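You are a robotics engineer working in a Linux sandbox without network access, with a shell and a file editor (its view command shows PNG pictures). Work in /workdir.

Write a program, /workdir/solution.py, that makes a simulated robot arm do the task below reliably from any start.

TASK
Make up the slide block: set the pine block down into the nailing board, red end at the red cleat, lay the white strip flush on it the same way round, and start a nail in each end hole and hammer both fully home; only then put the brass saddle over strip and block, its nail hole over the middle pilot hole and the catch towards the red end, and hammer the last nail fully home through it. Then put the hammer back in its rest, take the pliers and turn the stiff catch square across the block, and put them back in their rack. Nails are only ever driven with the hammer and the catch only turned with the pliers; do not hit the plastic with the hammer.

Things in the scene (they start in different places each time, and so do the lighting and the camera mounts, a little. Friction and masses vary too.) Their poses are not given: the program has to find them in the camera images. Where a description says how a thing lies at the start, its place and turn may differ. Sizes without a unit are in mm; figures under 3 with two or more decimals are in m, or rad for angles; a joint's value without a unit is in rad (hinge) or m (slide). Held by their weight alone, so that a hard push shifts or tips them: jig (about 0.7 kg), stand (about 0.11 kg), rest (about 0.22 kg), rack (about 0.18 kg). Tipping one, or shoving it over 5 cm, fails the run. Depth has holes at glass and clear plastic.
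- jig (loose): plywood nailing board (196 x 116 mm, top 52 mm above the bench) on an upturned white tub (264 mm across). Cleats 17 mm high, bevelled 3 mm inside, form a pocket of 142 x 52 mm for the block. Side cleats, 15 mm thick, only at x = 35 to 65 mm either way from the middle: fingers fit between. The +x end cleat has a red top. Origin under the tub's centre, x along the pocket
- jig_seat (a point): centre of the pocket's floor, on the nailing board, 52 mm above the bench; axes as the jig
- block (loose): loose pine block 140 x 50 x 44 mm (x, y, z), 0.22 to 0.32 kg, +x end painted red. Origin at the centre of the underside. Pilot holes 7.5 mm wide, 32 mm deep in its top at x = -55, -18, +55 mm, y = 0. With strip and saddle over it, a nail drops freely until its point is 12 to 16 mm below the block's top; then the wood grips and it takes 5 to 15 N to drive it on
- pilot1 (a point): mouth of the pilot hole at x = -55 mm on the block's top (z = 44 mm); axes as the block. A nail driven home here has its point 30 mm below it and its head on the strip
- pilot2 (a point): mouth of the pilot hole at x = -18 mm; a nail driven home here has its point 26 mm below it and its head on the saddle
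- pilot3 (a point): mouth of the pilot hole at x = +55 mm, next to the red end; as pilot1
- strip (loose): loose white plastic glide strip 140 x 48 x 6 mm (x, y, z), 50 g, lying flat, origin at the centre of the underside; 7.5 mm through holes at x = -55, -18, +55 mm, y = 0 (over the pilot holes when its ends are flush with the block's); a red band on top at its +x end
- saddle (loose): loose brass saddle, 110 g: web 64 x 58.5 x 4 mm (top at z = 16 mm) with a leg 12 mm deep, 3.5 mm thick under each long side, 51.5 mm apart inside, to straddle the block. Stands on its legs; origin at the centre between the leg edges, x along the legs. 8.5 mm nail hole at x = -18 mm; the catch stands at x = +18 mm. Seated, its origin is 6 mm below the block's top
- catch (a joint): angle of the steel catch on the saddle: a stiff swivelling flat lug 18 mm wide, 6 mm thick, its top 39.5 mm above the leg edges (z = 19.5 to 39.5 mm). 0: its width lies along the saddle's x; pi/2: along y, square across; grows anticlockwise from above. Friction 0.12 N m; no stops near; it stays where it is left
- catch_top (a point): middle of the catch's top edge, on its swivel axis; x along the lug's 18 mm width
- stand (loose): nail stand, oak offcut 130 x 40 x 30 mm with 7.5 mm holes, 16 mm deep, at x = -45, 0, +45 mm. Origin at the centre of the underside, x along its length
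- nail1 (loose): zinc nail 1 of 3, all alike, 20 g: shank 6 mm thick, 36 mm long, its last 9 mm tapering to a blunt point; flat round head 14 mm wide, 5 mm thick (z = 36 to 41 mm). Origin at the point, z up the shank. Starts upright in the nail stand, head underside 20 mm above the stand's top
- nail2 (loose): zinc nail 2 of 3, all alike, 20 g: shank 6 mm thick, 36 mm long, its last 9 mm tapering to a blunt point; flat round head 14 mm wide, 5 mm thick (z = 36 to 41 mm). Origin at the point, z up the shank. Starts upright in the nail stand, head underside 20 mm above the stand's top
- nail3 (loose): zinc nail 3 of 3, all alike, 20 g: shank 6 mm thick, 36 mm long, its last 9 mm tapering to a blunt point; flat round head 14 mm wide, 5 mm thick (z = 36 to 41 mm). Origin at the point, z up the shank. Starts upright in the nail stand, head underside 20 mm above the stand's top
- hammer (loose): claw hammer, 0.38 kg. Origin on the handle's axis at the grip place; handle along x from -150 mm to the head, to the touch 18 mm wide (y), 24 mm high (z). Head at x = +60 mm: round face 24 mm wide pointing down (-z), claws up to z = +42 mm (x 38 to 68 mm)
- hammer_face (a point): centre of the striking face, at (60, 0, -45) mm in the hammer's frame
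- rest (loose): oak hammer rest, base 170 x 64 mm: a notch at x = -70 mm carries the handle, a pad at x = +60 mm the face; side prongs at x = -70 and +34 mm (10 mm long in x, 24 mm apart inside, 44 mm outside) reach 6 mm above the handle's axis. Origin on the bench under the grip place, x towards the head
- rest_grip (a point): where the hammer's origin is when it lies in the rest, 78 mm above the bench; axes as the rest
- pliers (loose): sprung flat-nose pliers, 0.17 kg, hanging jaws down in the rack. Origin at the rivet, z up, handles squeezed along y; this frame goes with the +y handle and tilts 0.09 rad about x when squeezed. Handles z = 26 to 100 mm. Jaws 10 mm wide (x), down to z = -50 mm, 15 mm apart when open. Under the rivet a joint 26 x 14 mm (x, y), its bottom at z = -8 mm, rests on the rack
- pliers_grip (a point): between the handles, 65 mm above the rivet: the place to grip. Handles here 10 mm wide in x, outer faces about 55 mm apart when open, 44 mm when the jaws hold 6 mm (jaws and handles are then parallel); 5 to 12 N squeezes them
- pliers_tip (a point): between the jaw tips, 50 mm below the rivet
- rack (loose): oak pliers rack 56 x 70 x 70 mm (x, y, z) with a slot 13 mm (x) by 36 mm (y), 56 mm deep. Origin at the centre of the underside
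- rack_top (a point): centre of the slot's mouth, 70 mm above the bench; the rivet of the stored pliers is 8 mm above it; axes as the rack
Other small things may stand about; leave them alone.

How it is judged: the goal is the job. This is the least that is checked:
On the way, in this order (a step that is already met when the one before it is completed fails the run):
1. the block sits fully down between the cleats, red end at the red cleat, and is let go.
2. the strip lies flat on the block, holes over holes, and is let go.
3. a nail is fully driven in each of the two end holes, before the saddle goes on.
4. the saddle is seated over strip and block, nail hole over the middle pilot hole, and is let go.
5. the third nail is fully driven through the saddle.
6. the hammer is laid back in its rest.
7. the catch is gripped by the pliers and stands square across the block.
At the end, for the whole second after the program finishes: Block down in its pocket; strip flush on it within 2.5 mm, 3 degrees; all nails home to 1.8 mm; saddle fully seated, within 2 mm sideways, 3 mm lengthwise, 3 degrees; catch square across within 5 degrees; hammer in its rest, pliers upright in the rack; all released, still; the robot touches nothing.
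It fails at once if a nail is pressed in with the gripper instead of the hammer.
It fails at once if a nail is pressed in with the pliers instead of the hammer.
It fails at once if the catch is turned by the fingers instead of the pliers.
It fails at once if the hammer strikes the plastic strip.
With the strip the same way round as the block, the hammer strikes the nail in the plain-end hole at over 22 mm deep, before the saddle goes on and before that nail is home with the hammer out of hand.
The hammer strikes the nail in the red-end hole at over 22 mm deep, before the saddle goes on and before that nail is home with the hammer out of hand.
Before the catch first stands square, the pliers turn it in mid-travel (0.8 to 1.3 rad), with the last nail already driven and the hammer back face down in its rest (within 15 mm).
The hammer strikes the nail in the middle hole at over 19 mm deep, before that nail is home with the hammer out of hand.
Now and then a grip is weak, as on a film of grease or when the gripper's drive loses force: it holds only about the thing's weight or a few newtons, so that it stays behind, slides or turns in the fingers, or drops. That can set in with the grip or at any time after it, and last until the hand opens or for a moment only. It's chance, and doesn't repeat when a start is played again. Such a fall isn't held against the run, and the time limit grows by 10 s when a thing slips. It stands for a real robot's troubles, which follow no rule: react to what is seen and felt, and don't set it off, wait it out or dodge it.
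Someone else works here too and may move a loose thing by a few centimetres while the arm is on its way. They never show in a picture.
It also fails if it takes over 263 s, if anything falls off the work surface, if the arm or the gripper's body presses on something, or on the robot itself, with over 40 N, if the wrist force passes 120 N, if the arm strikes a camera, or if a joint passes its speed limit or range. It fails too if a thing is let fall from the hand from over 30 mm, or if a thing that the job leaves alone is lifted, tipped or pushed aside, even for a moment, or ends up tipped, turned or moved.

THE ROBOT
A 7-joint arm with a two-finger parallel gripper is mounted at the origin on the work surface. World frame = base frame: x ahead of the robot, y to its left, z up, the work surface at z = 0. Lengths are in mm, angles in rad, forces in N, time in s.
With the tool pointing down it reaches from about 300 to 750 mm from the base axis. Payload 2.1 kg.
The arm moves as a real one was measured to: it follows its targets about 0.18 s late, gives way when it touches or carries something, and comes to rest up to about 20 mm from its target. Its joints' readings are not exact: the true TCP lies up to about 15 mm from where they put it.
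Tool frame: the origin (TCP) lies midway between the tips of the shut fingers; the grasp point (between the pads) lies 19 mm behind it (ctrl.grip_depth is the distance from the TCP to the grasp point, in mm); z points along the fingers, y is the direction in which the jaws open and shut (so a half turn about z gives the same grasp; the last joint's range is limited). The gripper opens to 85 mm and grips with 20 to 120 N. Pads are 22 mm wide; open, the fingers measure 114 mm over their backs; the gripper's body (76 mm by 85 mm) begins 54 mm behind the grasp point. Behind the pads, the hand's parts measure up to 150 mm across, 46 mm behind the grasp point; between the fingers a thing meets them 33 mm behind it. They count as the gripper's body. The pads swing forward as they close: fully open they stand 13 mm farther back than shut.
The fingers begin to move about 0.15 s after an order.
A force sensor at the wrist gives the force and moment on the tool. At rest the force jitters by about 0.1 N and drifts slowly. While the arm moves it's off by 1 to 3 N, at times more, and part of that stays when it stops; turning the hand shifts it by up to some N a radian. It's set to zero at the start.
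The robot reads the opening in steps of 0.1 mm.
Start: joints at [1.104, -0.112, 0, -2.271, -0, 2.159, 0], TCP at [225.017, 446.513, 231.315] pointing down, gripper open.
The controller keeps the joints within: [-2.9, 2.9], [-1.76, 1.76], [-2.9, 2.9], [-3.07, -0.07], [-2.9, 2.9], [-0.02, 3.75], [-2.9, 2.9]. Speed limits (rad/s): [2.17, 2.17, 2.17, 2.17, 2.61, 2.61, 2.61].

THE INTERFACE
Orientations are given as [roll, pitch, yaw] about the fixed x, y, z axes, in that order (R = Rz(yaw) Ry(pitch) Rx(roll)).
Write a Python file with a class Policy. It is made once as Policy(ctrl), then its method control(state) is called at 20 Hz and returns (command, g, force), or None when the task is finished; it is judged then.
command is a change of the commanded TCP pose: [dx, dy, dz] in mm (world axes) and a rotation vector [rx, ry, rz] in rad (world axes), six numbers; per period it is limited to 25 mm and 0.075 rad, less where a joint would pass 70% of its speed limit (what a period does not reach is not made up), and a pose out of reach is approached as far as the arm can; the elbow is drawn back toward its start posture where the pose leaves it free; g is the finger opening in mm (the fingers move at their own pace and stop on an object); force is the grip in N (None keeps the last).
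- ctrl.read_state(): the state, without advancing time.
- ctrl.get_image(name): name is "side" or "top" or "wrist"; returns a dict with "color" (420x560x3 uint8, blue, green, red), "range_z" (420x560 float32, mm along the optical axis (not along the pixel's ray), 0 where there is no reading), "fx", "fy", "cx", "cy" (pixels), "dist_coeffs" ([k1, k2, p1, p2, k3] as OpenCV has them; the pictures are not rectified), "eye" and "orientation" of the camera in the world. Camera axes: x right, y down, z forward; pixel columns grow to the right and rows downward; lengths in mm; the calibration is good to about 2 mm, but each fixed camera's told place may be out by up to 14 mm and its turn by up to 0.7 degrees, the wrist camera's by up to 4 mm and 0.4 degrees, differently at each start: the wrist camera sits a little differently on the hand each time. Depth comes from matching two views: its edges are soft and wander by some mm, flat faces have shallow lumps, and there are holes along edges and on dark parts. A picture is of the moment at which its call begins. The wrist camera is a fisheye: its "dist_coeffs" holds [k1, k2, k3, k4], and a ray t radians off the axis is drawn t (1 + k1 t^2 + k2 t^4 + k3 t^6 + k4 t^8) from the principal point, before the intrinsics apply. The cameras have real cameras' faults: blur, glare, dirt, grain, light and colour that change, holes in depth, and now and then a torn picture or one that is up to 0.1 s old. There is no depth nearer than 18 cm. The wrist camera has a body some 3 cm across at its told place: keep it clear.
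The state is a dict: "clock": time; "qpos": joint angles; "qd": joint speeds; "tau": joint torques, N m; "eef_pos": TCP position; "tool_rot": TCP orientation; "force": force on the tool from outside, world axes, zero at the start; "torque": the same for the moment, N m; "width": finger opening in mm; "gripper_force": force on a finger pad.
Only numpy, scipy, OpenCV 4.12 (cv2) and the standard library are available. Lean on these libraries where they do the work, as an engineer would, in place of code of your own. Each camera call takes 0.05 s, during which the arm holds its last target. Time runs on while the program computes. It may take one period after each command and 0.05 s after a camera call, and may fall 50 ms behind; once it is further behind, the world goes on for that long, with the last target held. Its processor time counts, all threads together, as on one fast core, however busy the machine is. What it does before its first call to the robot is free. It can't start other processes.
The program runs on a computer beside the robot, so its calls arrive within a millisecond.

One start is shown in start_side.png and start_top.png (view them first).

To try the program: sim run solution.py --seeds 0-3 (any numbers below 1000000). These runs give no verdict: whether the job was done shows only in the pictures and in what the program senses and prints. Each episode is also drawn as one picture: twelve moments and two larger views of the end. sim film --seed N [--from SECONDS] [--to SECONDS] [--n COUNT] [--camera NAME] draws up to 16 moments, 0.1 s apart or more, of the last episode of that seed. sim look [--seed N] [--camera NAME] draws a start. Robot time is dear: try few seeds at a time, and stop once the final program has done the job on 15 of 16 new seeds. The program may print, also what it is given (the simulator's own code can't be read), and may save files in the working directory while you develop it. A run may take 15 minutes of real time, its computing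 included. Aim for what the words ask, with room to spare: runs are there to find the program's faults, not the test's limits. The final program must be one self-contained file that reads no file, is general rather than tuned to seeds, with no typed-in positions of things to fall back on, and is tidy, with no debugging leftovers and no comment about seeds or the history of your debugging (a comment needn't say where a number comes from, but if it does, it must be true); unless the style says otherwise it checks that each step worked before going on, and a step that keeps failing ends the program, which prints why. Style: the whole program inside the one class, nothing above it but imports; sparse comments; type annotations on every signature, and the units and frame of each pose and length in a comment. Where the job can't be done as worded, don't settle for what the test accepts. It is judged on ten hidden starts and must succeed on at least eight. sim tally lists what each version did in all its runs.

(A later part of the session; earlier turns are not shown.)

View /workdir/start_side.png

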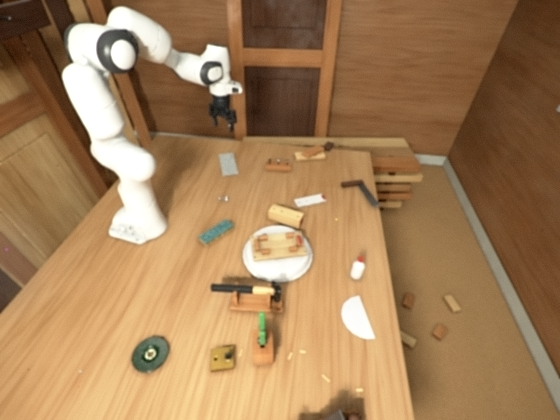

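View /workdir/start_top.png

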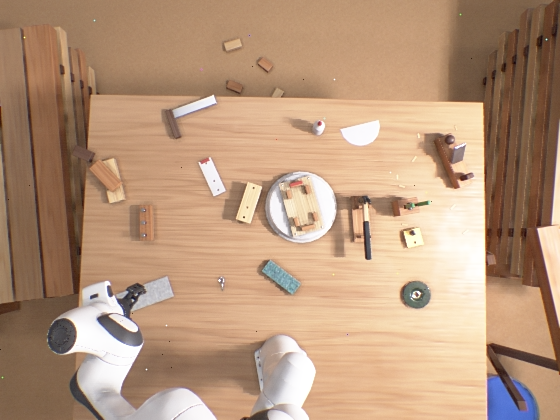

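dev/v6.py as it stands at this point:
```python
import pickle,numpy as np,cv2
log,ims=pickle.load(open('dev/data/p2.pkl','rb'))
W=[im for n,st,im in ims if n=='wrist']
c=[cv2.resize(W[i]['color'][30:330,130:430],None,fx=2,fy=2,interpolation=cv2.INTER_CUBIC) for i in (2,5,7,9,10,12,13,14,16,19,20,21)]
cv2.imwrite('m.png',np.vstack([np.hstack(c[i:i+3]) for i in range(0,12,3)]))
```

```bash
cd /workdir; cat > dev/eye.py <<'E'
from types import SimpleNamespace as Bag
import cv2
import numpy as np
from numpy import ndarray as Array
from scipy.ndimage import gaussian_filter1d
from scipy.optimize import least_squares
from scipy.spatial.transform import Rotation


class Eye:
    # Modified Denavit-Hartenberg rows: a (mm), d (mm), alpha (quarter turns).
    LINKS = ((0, 333, 0), (0, 0, -1), (0, 316, 1), (82.5, 0, 1), (-82.5, 384, -1), (0, 0, 1), (88, 0, 1))
    TCP_Z = 280.4
    CELL = 2.0

    def setup(self):
        self.models = self.build_models()
        self.calib = np.zeros(14)
        self.lens = None
        self.held = None

    @staticmethod
    def pose(x: float = 0, y: float = 0, z: float = 0, yaw: float = 0) -> Array:
        c, s = np.cos(yaw), np.sin(yaw)
        return np.array([[c, -s, 0, x], [s, c, 0, y], [0, 0, 1, z], [0, 0, 0, 1.0]])

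    @staticmethod
    def twist(v: Array) -> Array:
        T = np.eye(4)
        T[:3, :3], T[:3, 3] = cv2.Rodrigues(np.array(v[3:6], float))[0], v[:3]
        return T

    @staticmethod
    def apply(T: Array, points: Array) -> Array:
        return np.asarray(points, float) @ T[:3, :3].T + T[:3, 3]

    @staticmethod
    def yaw(T: Array) -> float:
        return float(np.arctan2(T[1, 0], T[0, 0]))

    @staticmethod
    def wrap(angle: float, period: float = 2 * np.pi) -> float:
        return (angle + period / 2) % period - period / 2

    def frames(self, q: Array) -> Array:
        T, out = np.eye(4), []
        for (a, d, k), c, s in zip(self.LINKS, np.cos(q), np.sin(q)):
            ca = 1 - abs(k)
            T = T @ np.array([[c, -s, 0, a], [s * ca, c * ca, -k, -d * k], [s * k, c * k, ca, d * ca], [0, 0, 0, 1]])
            out.append(T)
        return np.array(out + [T @ self.pose(z=self.TCP_Z)])

    def camera(self, q: Array, calib: Array) -> Array:
        return self.frames(q + calib[:7])[-1] @ self.mount @ self.twist(calib[7:13])

    # ---- models
    def build_models(self):
        cleats = [(a, b, c, d, 52, 69) for a, b in ((-65, -35), (35, 65)) for c, d in ((-41, -27.5), (27.5, 41))]
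        cleats += [(-86, -72.5, -24, 24, 52, 69), (72.5, 86, -24, 24, 52, 69)]
        prongs = [(x - 5, x + 5, a, b, 12, 84) for x in (-70, 34) for a, b in ((-22, -12), (12, 22))]
        holes = (-55, -18, 55)
        ring = [(18 + 6 * np.cos(a), 6 * np.sin(a), 19) for a in np.arange(8) * np.pi / 4]
        return {
            "jig": self.model([(-98, 98, -58, 58, 40, 52)] + cleats, mark=[(80, y, 69) for y in (-12, 0, 12)]),
            "block": self.model([(-70, 70, -25, 25, 0, 44)], [(x, -3.75, 44, 0) for x in holes], [(-18, 0, 44)]),
            "strip": self.model([(-70, 70, -24, 24, 0, 6)], [(x, -3.75, 6, 6) for x in holes],
                                [(64, y, 6) for y in (-10, 0, 10)]),
            "saddle": self.model([(-32, 32, -29.25, 29.25, 12, 16)], [(-18, -4.25, 16, 4)], ring),
            "stand": self.model([(-65, 65, -20, 20, 0, 30)]),
            "nail": self.model([], [(0, 7, 41, 5)]),
            "hammer": self.model([(-150, 45, -9, 9, 0, 11)], mark=[(x, 0, 11) for x in (-100, -60, -30)]),
            "rest": self.model([(-90, 80, -32, 32, 0, 12)] + prongs),
            "rack": self.model([(-28, 28, -35, 35, 0, 70)]),
        }

    def model(self, boxes, discs=(), mark=()):
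        lines, normals, walls, holes, cells = [], [], [], [], []
        for x0, x1, y0, y1, z0, z1 in boxes:
            corners = np.array([(x0, y0, z1), (x1, y0, z1), (x1, y1, z1), (x0, y1, z1)], float)
            for a, b in zip(corners, np.roll(corners, -1, 0)):
                length = np.linalg.norm(b - a)
                along = (b - a) / length
                out = np.array([along[1], -along[0], 0])
                for s in np.linspace(2, length - 2, 5 * max(1, round(length / 12))).reshape(-1, 5):
                    lines.append(a + s[:, None] * along)
                    normals.append([out] * 5)
                    walls.append(z1 - z0)
                    holes.append(False)
                    cells += [(*(a + s[2] * along + side * 3 * out), side > 0) for side in (-1, 1)]
        for x, r, z, wall in discs:
            for angles in np.linspace(0, 2 * np.pi, 40, endpoint=False).reshape(-1, 5):
                out = np.c_[np.cos(angles), np.sin(angles), np.zeros(5)]
                lines.append((x, 0, z) + abs(r) * out)
                normals.append(np.sign(r) * out)
                walls.append(wall)
                holes.append(r < 0)
                if r > 0:
                    cells += [(*((x, 0, z) + (r + side * 3) * out[2]), side > 0) for side in (-1, 1)]
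        return Bag(boxes=np.array(boxes, float).reshape(-1, 3, 2), lines=np.array(lines), normals=np.array(normals),
                   walls=np.array(walls), holes=np.array(holes), cells=np.array(cells), mark=np.array(mark, float))

    # ---- pictures
    def make_view(self, state, image):
        if self.lens is None:
            K = np.array([[image["fx"], 0, image["cx"]], [0, image["fy"], image["cy"]], [0, 0, 1]])
            self.lens = K, np.array(image["dist_coeffs"], float)
            pixels = np.dstack(np.meshgrid(np.arange(560.0), np.arange(420.0)))
            self.rays = np.dstack([cv2.fisheye.undistortPoints(pixels, *self.lens), np.ones((420, 560))]).astype("f4")
            self.usable = np.hypot(*((pixels - K[:2, 2]) / K[0, 0]).transpose(2, 0, 1)) < 1.1
            told = self.twist(np.r_[image["eye"], Rotation.from_euler("xyz", image["orientation"]).as_rotvec()])
            self.mount = np.linalg.inv(self.frames(state["qpos"])[-1]) @ told
        depth = cv2.medianBlur(image["range_z"], 3)
        depth[(depth <= 0) | ~self.usable] = np.nan
        view = Bag(q=np.array(state["qpos"]), width=state["width"], depth=depth, held=self.held,
                   color=cv2.GaussianBlur(image["color"].astype("f4"), (0, 0), 0.6))
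        view.bench = self.fit_bench(view)
        return view

    def fit_bench(self, view):
        cam = self.camera(view.q, self.calib)
        points = (self.rays[::5, ::5] * view.depth[::5, ::5, None]).reshape(-1, 3).astype(float)
        points = points[np.isfinite(points[:, 2])]
        gap = self.apply(cam, points)[:, 2]
        for band in (30, 12, 5, 2.5, 1.5):
            on = points[abs(gap) < band]
            if len(on) < 400:
                return None
            plane = np.linalg.lstsq(on, np.ones(len(on)), rcond=None)[0]
            gap = (points @ plane - 1) / np.linalg.norm(plane)
        return np.r_[-plane, 1] / np.linalg.norm(plane)

    def place_view(self, view, level=False):
        view.cam = self.camera(view.q, self.calib)
        if level and view.bench is not None:
            view.cam[:3, :3] = Rotation.align_vectors([0, 0, 1], view.cam[:3, :3] @ view.bench[:3])[0].as_matrix() @ view.cam[:3, :3]
            view.cam[2, 3] = view.bench[3] * (1 + self.calib[13])
        view.hand = view.cam @ np.linalg.inv(self.mount @ self.twist(self.calib[7:13]))
        view.height = view.depth * (self.rays @ (view.cam[2, :3] * (1 + self.calib[13])).astype("f4")) + np.float32(view.cam[2, 3])
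        return view

    def project(self, view, points):
        p = (points.reshape(-1, 3) - view.cam[:3, 3]) @ view.cam[:3, :3]
        flat = p[None, :, :2] / np.maximum(p[None, :, 2:], 1)
        return cv2.fisheye.distortPoints(flat, *self.lens).reshape(*points.shape[:-1], 2)

    @staticmethod
    def sample(image, pixels):
        at = pixels.reshape(len(pixels), -1, 2).astype("f4")
        return cv2.remap(image, at, None, cv2.INTER_LINEAR, borderMode=cv2.BORDER_REPLICATE).reshape(*pixels.shape[:-1], -1)

    def hand_boxes(self, width):
        half, back = width / 2, self.pad_retreat(width)
        side = [(-12.5, 12.5, half - 1.5, half + 10, -40 - back, 1.5 - back), (-20, 20, half + 2, half + 24, -60 - back, -36 - back)]
        side += [(-20, 20, 0, half + 35, -110, -62 - back)]
        return np.array(side + [(a, b, -d, -c, e, f) for a, b, c, d, e, f in side]).reshape(-1, 3, 2)

    @staticmethod
    def pad_retreat(width):
        return 13 * (np.clip(width, 0, 85) / 85) ** 2.6

    def hidden(self, view, points, frame, boxes):
        back = np.linalg.inv(frame)
        eye = self.apply(back, view.cam[:3, 3])
        ray = self.apply(back, points) - eye + 1e-9
        t = (boxes - eye[:, None])[None] / ray[:, None, :, None]
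        enter, leave = t.min(3).max(2), t.max(3).min(2)
        return ((enter < leave) & (enter < 0.995) & (leave > 0)).any(1)

    def match_depth(self, view, name, guess, reach, turn):
        cells = self.models[name].cells
        half = int((reach + np.hypot(*cells[:, :2].T).max()) / self.CELL) + 8
        size, origin = 2 * half + 1, guess[:2, 3] - half * self.CELL
        levels, level = np.unique(cells[:, 2], return_inverse=True)
        maps = []
        for z in levels + guess[2, 3]:
            grid = np.array([[self.CELL, 0, origin[0]], [0, self.CELL, origin[1]], [0, 0, z]]) - np.outer(view.cam[:3, 3], (0, 0, 1))
            u, v = cv2.fisheye.initUndistortRectifyMap(*self.lens, np.eye(3), np.linalg.inv(view.cam[:3, :3].T @ grid), (size, size), cv2.CV_32F)
            gap = cv2.remap(view.height, u, v, cv2.INTER_NEAREST, borderValue=np.nan) - np.float32(z)
            vote = (abs(gap) < 3).astype("f4") - (gap <= -3)
            maps.append(cv2.GaussianBlur(vote, (0, 0), 0.8))
        maps = np.array(maps)
        sign = np.where(cells[:, 3], -1, 1).astype("f4") / len(cells)
        steps = np.arange(-int(reach / 4), int(reach / 4) + 1) * 2 + half
        near = cv2.dilate(maps[level[0]], np.ones((5, 5), "u1"), iterations=1)
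        spots = np.dstack(np.meshgrid(steps, steps)).reshape(-1, 2)
        if reach > 100:
            spots = spots[cv2.dilate(maps.max(0), np.ones((7, 7), "u1"))[spots[:, 1], spots[:, 0]] > 0.5]
            if not len(spots):
                return guess, 0.0
        yaws = self.yaw(guess) + np.arange(-int(turn / 0.07), int(turn / 0.07) + 1) * 0.07
        for _ in range(2):
            base = spots[:, 1] * size + spots[:, 0]
            scores = []
            for yaw in yaws:
                at = np.rint(self.apply(self.pose(yaw=yaw), cells[:, :3]) / self.CELL).astype(int)
                scores.append(maps.take(base[:, None] + (level * size + at[:, 1]) * size + at[:, 0]) @ sign)
            scores = np.array(scores)
            i, j = np.unravel_index(scores.argmax(), scores.shape)
            weight = np.maximum(scores - 0.97 * scores[i, j], 0) + 1e-12
            spot, yaw = weight.sum(0) @ spots / weight.sum(), weight.sum(1) @ yaws / weight.sum()
            spots = spots[j] + np.dstack(np.meshgrid(range(-3, 4), range(-3, 4))).reshape(-1, 2)
            yaws = yaws[i] + np.linspace(-0.08, 0.08, 17)
        return self.pose(*(origin + spot * self.CELL), guess[2, 3], yaw), float(scores.max())

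    def match_edges(self, view, name, guess, spread, covers=()):
        model, T = self.models[name], guess
        spread = np.r_[np.maximum(spread, 1e-6), 0.5]
        middle = self.apply(T, model.lines[:, 2])
        covers = [(view.hand, self.hand_boxes(view.width)), (T, model.boxes + (0.5, -0.5)), *covers]
        seen = np.ones(len(middle), bool)
        for frame, boxes in covers:
            if len(boxes):
                seen &= ~self.hidden(view, self.apply(T, model.lines[:, ::2]).reshape(-1, 3), frame, boxes).reshape(-1, 3).any(1)
        at = self.project(view, middle)
        seen &= (abs(at - (280, 210)) < (240, 200)).all(1)
        if seen.sum() < 4:
            return guess, 0.0, None
        lines, normals, holes = model.lines[seen], model.normals[seen], model.holes[seen]
        offsets, total = np.arange(-10, 10.1, 0.5), np.zeros(7)
        for stage in range(3):
            at = self.project(view, self.apply(T, lines))
            along = self.project(view, self.apply(T, lines + np.cross(normals, lines[:, 3:4] - lines[:, 1:2]) * 0 + np.cross((0, 0, 1), normals) * 0.1)) - at
            across = along[..., ::-1] * (1, -1) / np.linalg.norm(along, axis=2, keepdims=True)
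            across *= np.sign(((self.project(view, self.apply(T, lines + normals)) - at) * across).sum(2, keepdims=True))
            moved = [self.apply(T @ self.twist(d), lines[:, 2]) for d in np.diag([0.1] * 3 + [1e-3] * 3)]
            moved.append(self.apply(T, lines[:, 2] - np.outer(model.walls[seen], (0, 0, 1))))
            shift = ((self.project(view, np.array(moved)) - at[:, 2]) * across[:, 2]).sum(2).T
            J, wall = shift[:, :6] / ([0.1] * 3 + [1e-3] * 3), np.maximum(shift[:, 6], 0)
            profile = self.sample(view.color, at[:, :, None] + across[:, :, None] * offsets[:, None]).mean(1)
            slope = gaussian_filter1d(profile, 1.6, axis=1, order=1, mode="nearest") * 2
            strength = np.linalg.norm(slope, axis=2) * ~(holes[:, None] & (slope.sum(2) > 0))
            floor = 0.02 * np.linalg.norm(profile.mean((0, 1))) + 1
            rows = np.arange(len(lines))
            start = np.zeros(len(lines))
            if stage == 0:
                free = np.argsort(-spread[:6] * np.sqrt((J ** 2).mean(0)))[:3]
                grid = np.zeros((11 ** 3, 6))
                grid[:, free] = np.stack(np.meshgrid(*[np.linspace(-2, 2, 11)] * 3), -1).reshape(-1, 3)
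                index = np.clip(np.rint((grid * spread[:6]) @ J.T * 2).astype(int) + 20, 0, 40)
                gain = (strength / (strength + 2 * floor))[rows, index].mean(1) - 0.004 * (grid ** 2).sum(1)
                start = J @ (grid[gain.argmax()] * spread[:6])
            peaks = np.zeros_like(strength)
            peaks[:, 1:-1] = strength[:, 1:-1] * (strength[:, 1:-1] >= np.maximum(strength[:, :-2], strength[:, 2:]))
            k = np.clip((peaks * np.exp(-0.5 * ((offsets - start[:, None]) / 1.5) ** 2)).argmax(1), 1, 39)
            a, b, c = (strength[rows, k + i] for i in (-1, 0, 1))
            found = offsets[k] + 0.25 * np.clip((c - a) / np.maximum(2 * b - a - c, 1e-6), -1, 1)
            J = np.c_[J, -np.tanh(slope[rows, k].sum(1) / (3 * floor))]
            sigma = np.sqrt(0.25 ** 2 + (0.5 * floor / (b + 1e-3)) ** 2 + (0.5 * np.minimum(wall, 12 / (wall + 1e-3))) ** 2)
            miss = found - start - J[:, 6] * total[6]
            total[6] = 0
            for _ in range(4):
                weight = 1 / (sigma ** 2 + (miss * 0.8) ** 2) * (abs(miss) < 3)
                H = J.T * weight @ J + np.diag(spread ** -2)
                step = np.linalg.solve(H, J.T @ (weight * found) - total / spread ** 2)
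                miss = found - J @ step
            total += step
            T = T @ self.twist(step)
        good = (abs(miss) < 0.8 + np.minimum(sigma, 1)) & (b > 0.7 * floor)
        self.dbg = Bag(at=at[:, 2], across=across[:, 2], found=found, good=good, sigma=sigma, bloom=total[6], miss=miss, b=b / floor, seen=seen)
        return T, float(good.mean()), np.sqrt(np.diag(np.linalg.inv(H)))[:6]

    def orient(self, view, name, T):
        mark = self.models[name].mark
        if not len(mark):
            return T if T[0, 0] > 0 else T @ self.pose(yaw=np.pi)
        both = [T, T @ self.pose(yaw=np.pi)]
        green = [self.sample(view.color, self.project(view, self.apply(P, mark)))[:, 1].mean() for P in both]
        return both[int(np.argmin(green))]
E
cat > dev/t1.py <<'E'
import sys,pickle,time; sys.path.insert(0,'dev')
from eye import *
np.set_printoptions(precision=2,suppress=True,linewidth=190)
cv2.setNumThreads(1)
e=Eye(); e.setup()
def draw(e,v,T,name,txt=''):
    d=e.dbg; c=d.at.mean(0); r=int(max(40,abs(d.at-c).max()+14)); s=200/r
    M=np.array([[s,0,200-s*c[0]],[0,s,200-s*c[1]]]); im=cv2.warpAffine(v.color.clip(0,255).astype('u1'),M,(400,400),flags=cv2.INTER_CUBIC)
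    for a,n,f,g,m in zip(d.at,d.across,d.found,d.good,d.miss):
        p=(a-c)*s+200; t=n[::-1]*(1,-1)*3; cv2.line(im,tuple(((p-t)*16).astype(int)),tuple(((p+t)*16).astype(int)),(255,0,0),1,cv2.LINE_AA,4)
        cv2.circle(im,tuple(((p+n*f*s)*16).astype(int)),20,(0,200,0) if g else (0,0,255),-1,cv2.LINE_AA,4)
    cv2.putText(im,name+txt,(4,14),0,.5,(255,255,0),1); return im
def tile(L,n,f='m.png'):
    L=L+[L[0]*0]*(-len(L)%n); cv2.imwrite(f,np.vstack([np.hstack(L[i:i+n]) for i in range(0,len(L),n)]))
if __name__=='__main__':
    log,ims=pickle.load(open('dev/data/p2.pkl','rb'))
    V=[e.make_view(st,im) for n,st,im in ims if n=='wrist']
    e.calib=np.array([0,2.668,1.091,-14.949,9.947,-13.739,-13.567,-1259,-2401,-1654,0.516,6.987,1.525,4.68])/1000
    out=[];obs=[]
    for i,v in enumerate(V):
        e.place_view(v,True); C=e.camera(v.q,e.calib); print(i,'plane',(C[2,:3]-v.bench[:3])*1000,C[2,3]-v.bench[3]*(1+e.calib[13]))
        for name in ['jig','block','strip','saddle','stand','hammer','rest','rack']:
            t=time.time(); T,s=e.match_depth(v,name,e.pose(*v.cam[:2,3],78*(name=='hammer')),280,np.pi/(1 if name in('hammer','rest') else 2)); t1=time.time()
            if s>.45:
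                if name not in('hammer','rest'): T=e.orient(v,name,T)
                T2,q,sd=e.match_edges(v,name,T,[1.5,1.5,0,0,0,.02])
                if sd is None: continue
                print('   ',name,round(s,2),T[:2,3],round(e.yaw(T),3),'->',T2[:2,3],round(e.yaw(T2),3),'q',round(q,2),sd[[0,1]],'bloom %.2f'%e.dbg.bloom,'t %.3f %.3f'%(t1-t,time.time()-t1))
                if s>.6: out.append(draw(e,v,T2,name,' %d'%i))
    tile(out[:30],6); tile(out[30:60],6,'m2.png')
E
python3 dev/t1.py
```

View /workdir/m.png

```text
0 plane [ 0.06 -0.03 -0.01] -3.445459955588774
    strip 0.86 [336.19 321.93] -0.095 -> [336.28 322.36] -0.099 q 0.95 [0.21 0.1 ] bloom 1.06 t 0.016 0.006
1 plane [0.1  0.9  0.23] -2.3589118432720966
    block 0.53 [528.25 244.61] 0.012 -> [529.34 242.32] 0.024 q 1.0 [0.2  0.39] bloom 0.41 t 0.007 0.004
    strip 0.88 [336.57 322.61] -0.1 -> [336.22 322.24] -0.101 q 1.0 [0.11 0.14] bloom 1.21 t 0.018 0.006
    stand 0.84 [441.49 460.61] 0.091 -> [441.7  460.32] 0.095 q 0.89 [0.21 0.1 ] bloom 0.06 t 0.007 0.004
2 plane [-0.01  1.06  0.27] -1.8759203853582846
    block 0.45 [527.12 244.57] -3.127 -> [528.94 243.65] -3.117 q 0.62 [0.24 0.68] bloom 0.71 t 0.007 0.004
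    strip 0.67 [337.33 322.57] -0.092 -> [336.13 322.28] -0.103 q 1.0 [0.11 0.15] bloom 1.48 t 0.008 0.005
    stand 0.77 [442.6  460.57] 0.09 -> [441.59 460.05] 0.092 q 0.96 [0.46 0.1 ] bloom 0.28 t 0.007 0.004
3 plane [0.04 0.9  0.23] -1.8802117744534144
    block 0.47 [527.2  244.83] -3.131 -> [529.02 243.25] -3.118 q 0.67 [0.26 0.68] bloom 0.86 t 0.007 0.004
    strip 0.64 [336.72 322.83] -0.101 -> [336.09 322.3 ] -0.102 q 0.98 [0.1  0.15] bloom 1.46 t 0.008 0.005
    stand 0.76 [442.32 460.83] 0.097 -> [441.67 460.05] 0.091 q 0.96 [0.42 0.09] bloom 0.27 t 0.009 0.004
4 plane [-0.17  0.07  0.02] -2.4705500101713085
    strip 0.9 [337.09 323.16] -0.092 -> [336.7  322.95] -0.099 q 1.0 [0.1  0.06] bloom 0.90 t 0.016 0.005
5 plane [-0.39  0.51  0.14] -1.706484700258926
    strip 0.58 [338.5  322.34] -0.101 -> [336.34 322.75] -0.099 q 1.0 [0.08 0.07] bloom 1.23 t 0.008 0.005
6 plane [-0.14  0.63  0.16] -2.344595761586561
    jig 0.6 [481.91   8.67] 2.854 -> [482.39   6.67] 2.847 q 0.65 [0.17 0.34] bloom 1.15 t 0.038 0.007
    block 0.88 [529.72 244.67] 0.03 -> [529.26 244.42] 0.026 q 1.0 [0.1  0.06] bloom 0.84 t 0.009 0.005
    strip 0.86 [336.36 322.71] -0.093 -> [335.72 323.48] -0.098 q 1.0 [0.17 0.08] bloom 1.65 t 0.016 0.005
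    stand 0.75 [440.67 459.26] 0.096 -> [441.62 459.87] 0.077 q 0.82 [0.39 0.23] bloom 0.71 t 0.008 0.003
7 plane [-0.22  0.65  0.17] -1.9047888241127282
    block 0.47 [531.46 244.18] 0.029 -> [528.61 244.41] 0.027 q 0.97 [0.1  0.07] bloom 0.64 t 0.006 0.004
8 plane [-0.21  0.28  0.07] -2.665669649504082
    jig 0.86 [482.14   9.33] -0.291 -> [482.64   8.08] -0.291 q 0.8 [0.12 0.11] bloom 0.39 t 0.041 0.008
    block 0.85 [529.26 245.43] 0.031 -> [529.13 246.35] 0.032 q 0.84 [0.12 0.14] bloom 0.21 t 0.008 0.005
    strip 0.73 [335.29 324.48] -0.111 -> [335.87 324.87] -0.093 q 0.89 [0.35 0.34] bloom 1.10 t 0.010 0.005
9 plane [-0.25  0.29  0.07] -2.184866941571073
    block 0.72 [529.41 244.62] 0.01 -> [528.95 246.19] 0.031 q 0.88 [0.11 0.15] bloom 0.26 t 0.008 0.005
10 plane [ 0.04 -0.08 -0.02] -2.6501616169016984
    jig 0.79 [480.57   8.36] -0.289 -> [481.44   6.86] -0.294 q 0.6 [0.13 0.15] bloom 0.90 t 0.041 0.008
11 plane [ 0.01 -0.01 -0.  ] -2.760298724581787
    jig 0.75 [482.99   7.08] -0.296 -> [483.38   6.69] -0.29 q 0.79 [0.12 0.13] bloom 0.55 t 0.038 0.007
    block 0.87 [530.5  243.08] 0.032 -> [530.17 245.  ] 0.025 q 0.82 [0.1  0.12] bloom 0.44 t 0.009 0.006
12 plane [-0.54  0.26  0.05] -2.989239719181228
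    saddle 0.82 [ 494.62 -449.29] -0.099 -> [ 493.94 -451.09] -0.099 q 0.96 [0.15 0.21] bloom 0.95 t 0.008 0.004
    hammer 0.77 [ 472.87 -322.67] 0.094 -> [ 473.58 -322.53] 0.088 q 0.81 [0.25 0.12] bloom -0.32 t 0.012 0.004
    rack 0.51 [ 642.62 -270.67] 0.251 -> [ 643.39 -269.25] 0.237 q 1.0 [0.78 0.71] bloom -0.03 t 0.006 0.003
13 plane [-0.46  0.12  0.02] -2.488827524237877
    saddle 0.79 [ 493.16 -450.2 ] -0.108 -> [ 493.87 -450.95] -0.112 q 0.92 [0.19 0.25] bloom 1.29 t 0.008 0.004
    hammer 0.63 [ 476.82 -322.2 ] 0.088 -> [ 474.08 -321.9 ] 0.089 q 0.86 [0.25 0.11] bloom -0.45 t 0.010 0.004
    rest 0.69 [ 468.57 -322.2 ] 0.101 -> [ 469.29 -323.78] 0.097 q 0.81 [0.18 0.09] bloom 0.06 t 0.042 0.005
14 plane [-0.24 -0.1  -0.04] -2.558916565681727
    saddle 0.86 [ 493.34 -450.74] -0.12 -> [ 492.65 -451.38] -0.106 q 0.96 [0.15 0.17] bloom 1.11 t 0.008 0.004
    hammer 0.8 [ 468.11 -324.74] 0.09 -> [ 469.27 -325.12] 0.082 q 0.86 [0.23 0.12] bloom -0.54 t 0.012 0.004
    rest 0.66 [ 467.34 -322.74] 0.1 -> [ 467.82 -324.17] 0.091 q 0.86 [0.18 0.09] bloom 0.26 t 0.043 0.005
    rack 0.46 [ 641.34 -270.74] 0.171 -> [ 643.04 -270.59] 0.183 q 0.5 [0.94 0.72] bloom -0.07 t 0.006 0.003
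15 plane [-0.9   0.49  0.1 ] -2.360904998971307
    saddle 0.86 [ 493.77 -449.73] -0.162 -> [ 494.01 -450.33] -0.108 q 0.96 [0.12 0.11] bloom 0.75 t 0.007 0.004
    hammer 0.61 [ 394.03 -331.14] -3.05 -> [ 391.25 -331.57] -3.054 q 0.8 [0.39 0.2 ] bloom -0.95 t 0.012 0.004
    rest 0.51 [ 467.85 -323.4 ] 0.091 -> [ 469.42 -323.46] 0.084 q 0.76 [0.17 0.17] bloom 0.12 t 0.037 0.006
16 plane [-0.94  0.44  0.09] -1.6699121430391415
    saddle 0.83 [ 494.39 -448.91] -0.108 -> [ 494.05 -450.23] -0.103 q 0.96 [0.13 0.09] bloom 1.04 t 0.008 0.005
17 plane [-0.95  0.42  0.08] -1.6539139653337998
    saddle 0.87 [ 493.52 -449.86] -0.111 -> [ 494.03 -450.18] -0.101 q 1.0 [0.13 0.09] bloom 1.08 t 0.008 0.004
18 plane [-0.81  0.43  0.09] -3.1010488921695583
    saddle 0.86 [ 494.66 -449.59] -0.065 -> [ 494.35 -450.14] -0.097 q 0.96 [0.15 0.13] bloom 0.61 t 0.007 0.004
    hammer 0.82 [ 470.56 -323.59] 0.091 -> [ 471.49 -323.95] 0.094 q 0.67 [0.33 0.15] bloom -0.73 t 0.012 0.004
    rest 0.51 [ 468.66 -323.59] 0.098 -> [ 469.9  -322.83] 0.092 q 0.75 [0.21 0.22] bloom 0.24 t 0.034 0.005
19 plane [-0.77  0.85  0.2 ] -3.0278051813698994
    jig 0.76 [482.41   8.43] -0.286 -> [482.33   8.9 ] -0.295 q 0.78 [0.27 0.33] bloom -0.64 t 0.035 0.008
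    saddle 0.87 [ 492.57 -449.57] -0.122 -> [ 493.76 -451.48] -0.112 q 1.0 [0.16 0.24] bloom 0.61 t 0.008 0.004
    hammer 0.67 [ 495.92 -320.82] 0.086 -> [ 495.84 -320.34] 0.083 q 0.88 [0.72 0.19] bloom -0.15 t 0.011 0.004
    rest 0.66 [ 468.41 -323.57] 0.088 -> [ 469.88 -324.16] 0.093 q 0.76 [0.32 0.12] bloom 0.04 t 0.033 0.005
    rack 0.54 [ 644.41 -271.57] 0.078 -> [ 642.6  -272.29] 0.082 q 0.45 [0.59 0.36] bloom -0.20 t 0.006 0.003
20 plane [-0.79  0.76  0.17] -2.7936052765273303
    jig 0.74 [481.2    8.76] -0.291 -> [480.67   9.67] -0.281 q 0.74 [0.27 0.32] bloom -0.02 t 0.032 0.007
    saddle 0.86 [ 493.2  -449.24] -0.117 -> [ 493.71 -451.47] -0.113 q 1.0 [0.14 0.25] bloom 0.72 t 0.008 0.004
    hammer 0.69 [ 496.16 -319.28] 0.101 -> [ 495.87 -320.26] 0.081 q 0.87 [0.6  0.17] bloom -0.19 t 0.011 0.004
    rest 0.63 [ 469.2  -323.24] 0.096 -> [ 471.15 -323.73] 0.097 q 0.72 [0.26 0.12] bloom -0.06 t 0.030 0.005
    rack 0.72 [ 643.2  -270.76] 0.269 -> [ 643.66 -269.95] 0.25 q 0.77 [0.32 0.23] bloom 0.35 t 0.007 0.003
21 plane [-0.9  -0.25 -0.11] -2.880065344413822
    saddle 0.86 [ 493.08 -450.94] -0.12 -> [ 492.89 -451.64] -0.108 q 1.0 [0.19 0.2 ] bloom 0.50 t 0.008 0.004
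    hammer 0.77 [ 465.73 -325.25] 0.086 -> [ 468.35 -323.9 ] 0.092 q 0.86 [0.51 0.17] bloom 0.19 t 0.011 0.004
    rest 0.69 [ 467.96 -323.81] 0.092 -> [ 466.46 -324.81] 0.091 q 0.85 [0.3  0.11] bloom 0.20 t 0.032 0.005
    rack 0.73 [ 642.96 -271.81] 0.239 -> [ 641.15 -269.35] 0.231 q 0.91 [0.28 0.4 ] bloom -0.49 t 0.006 0.004
```

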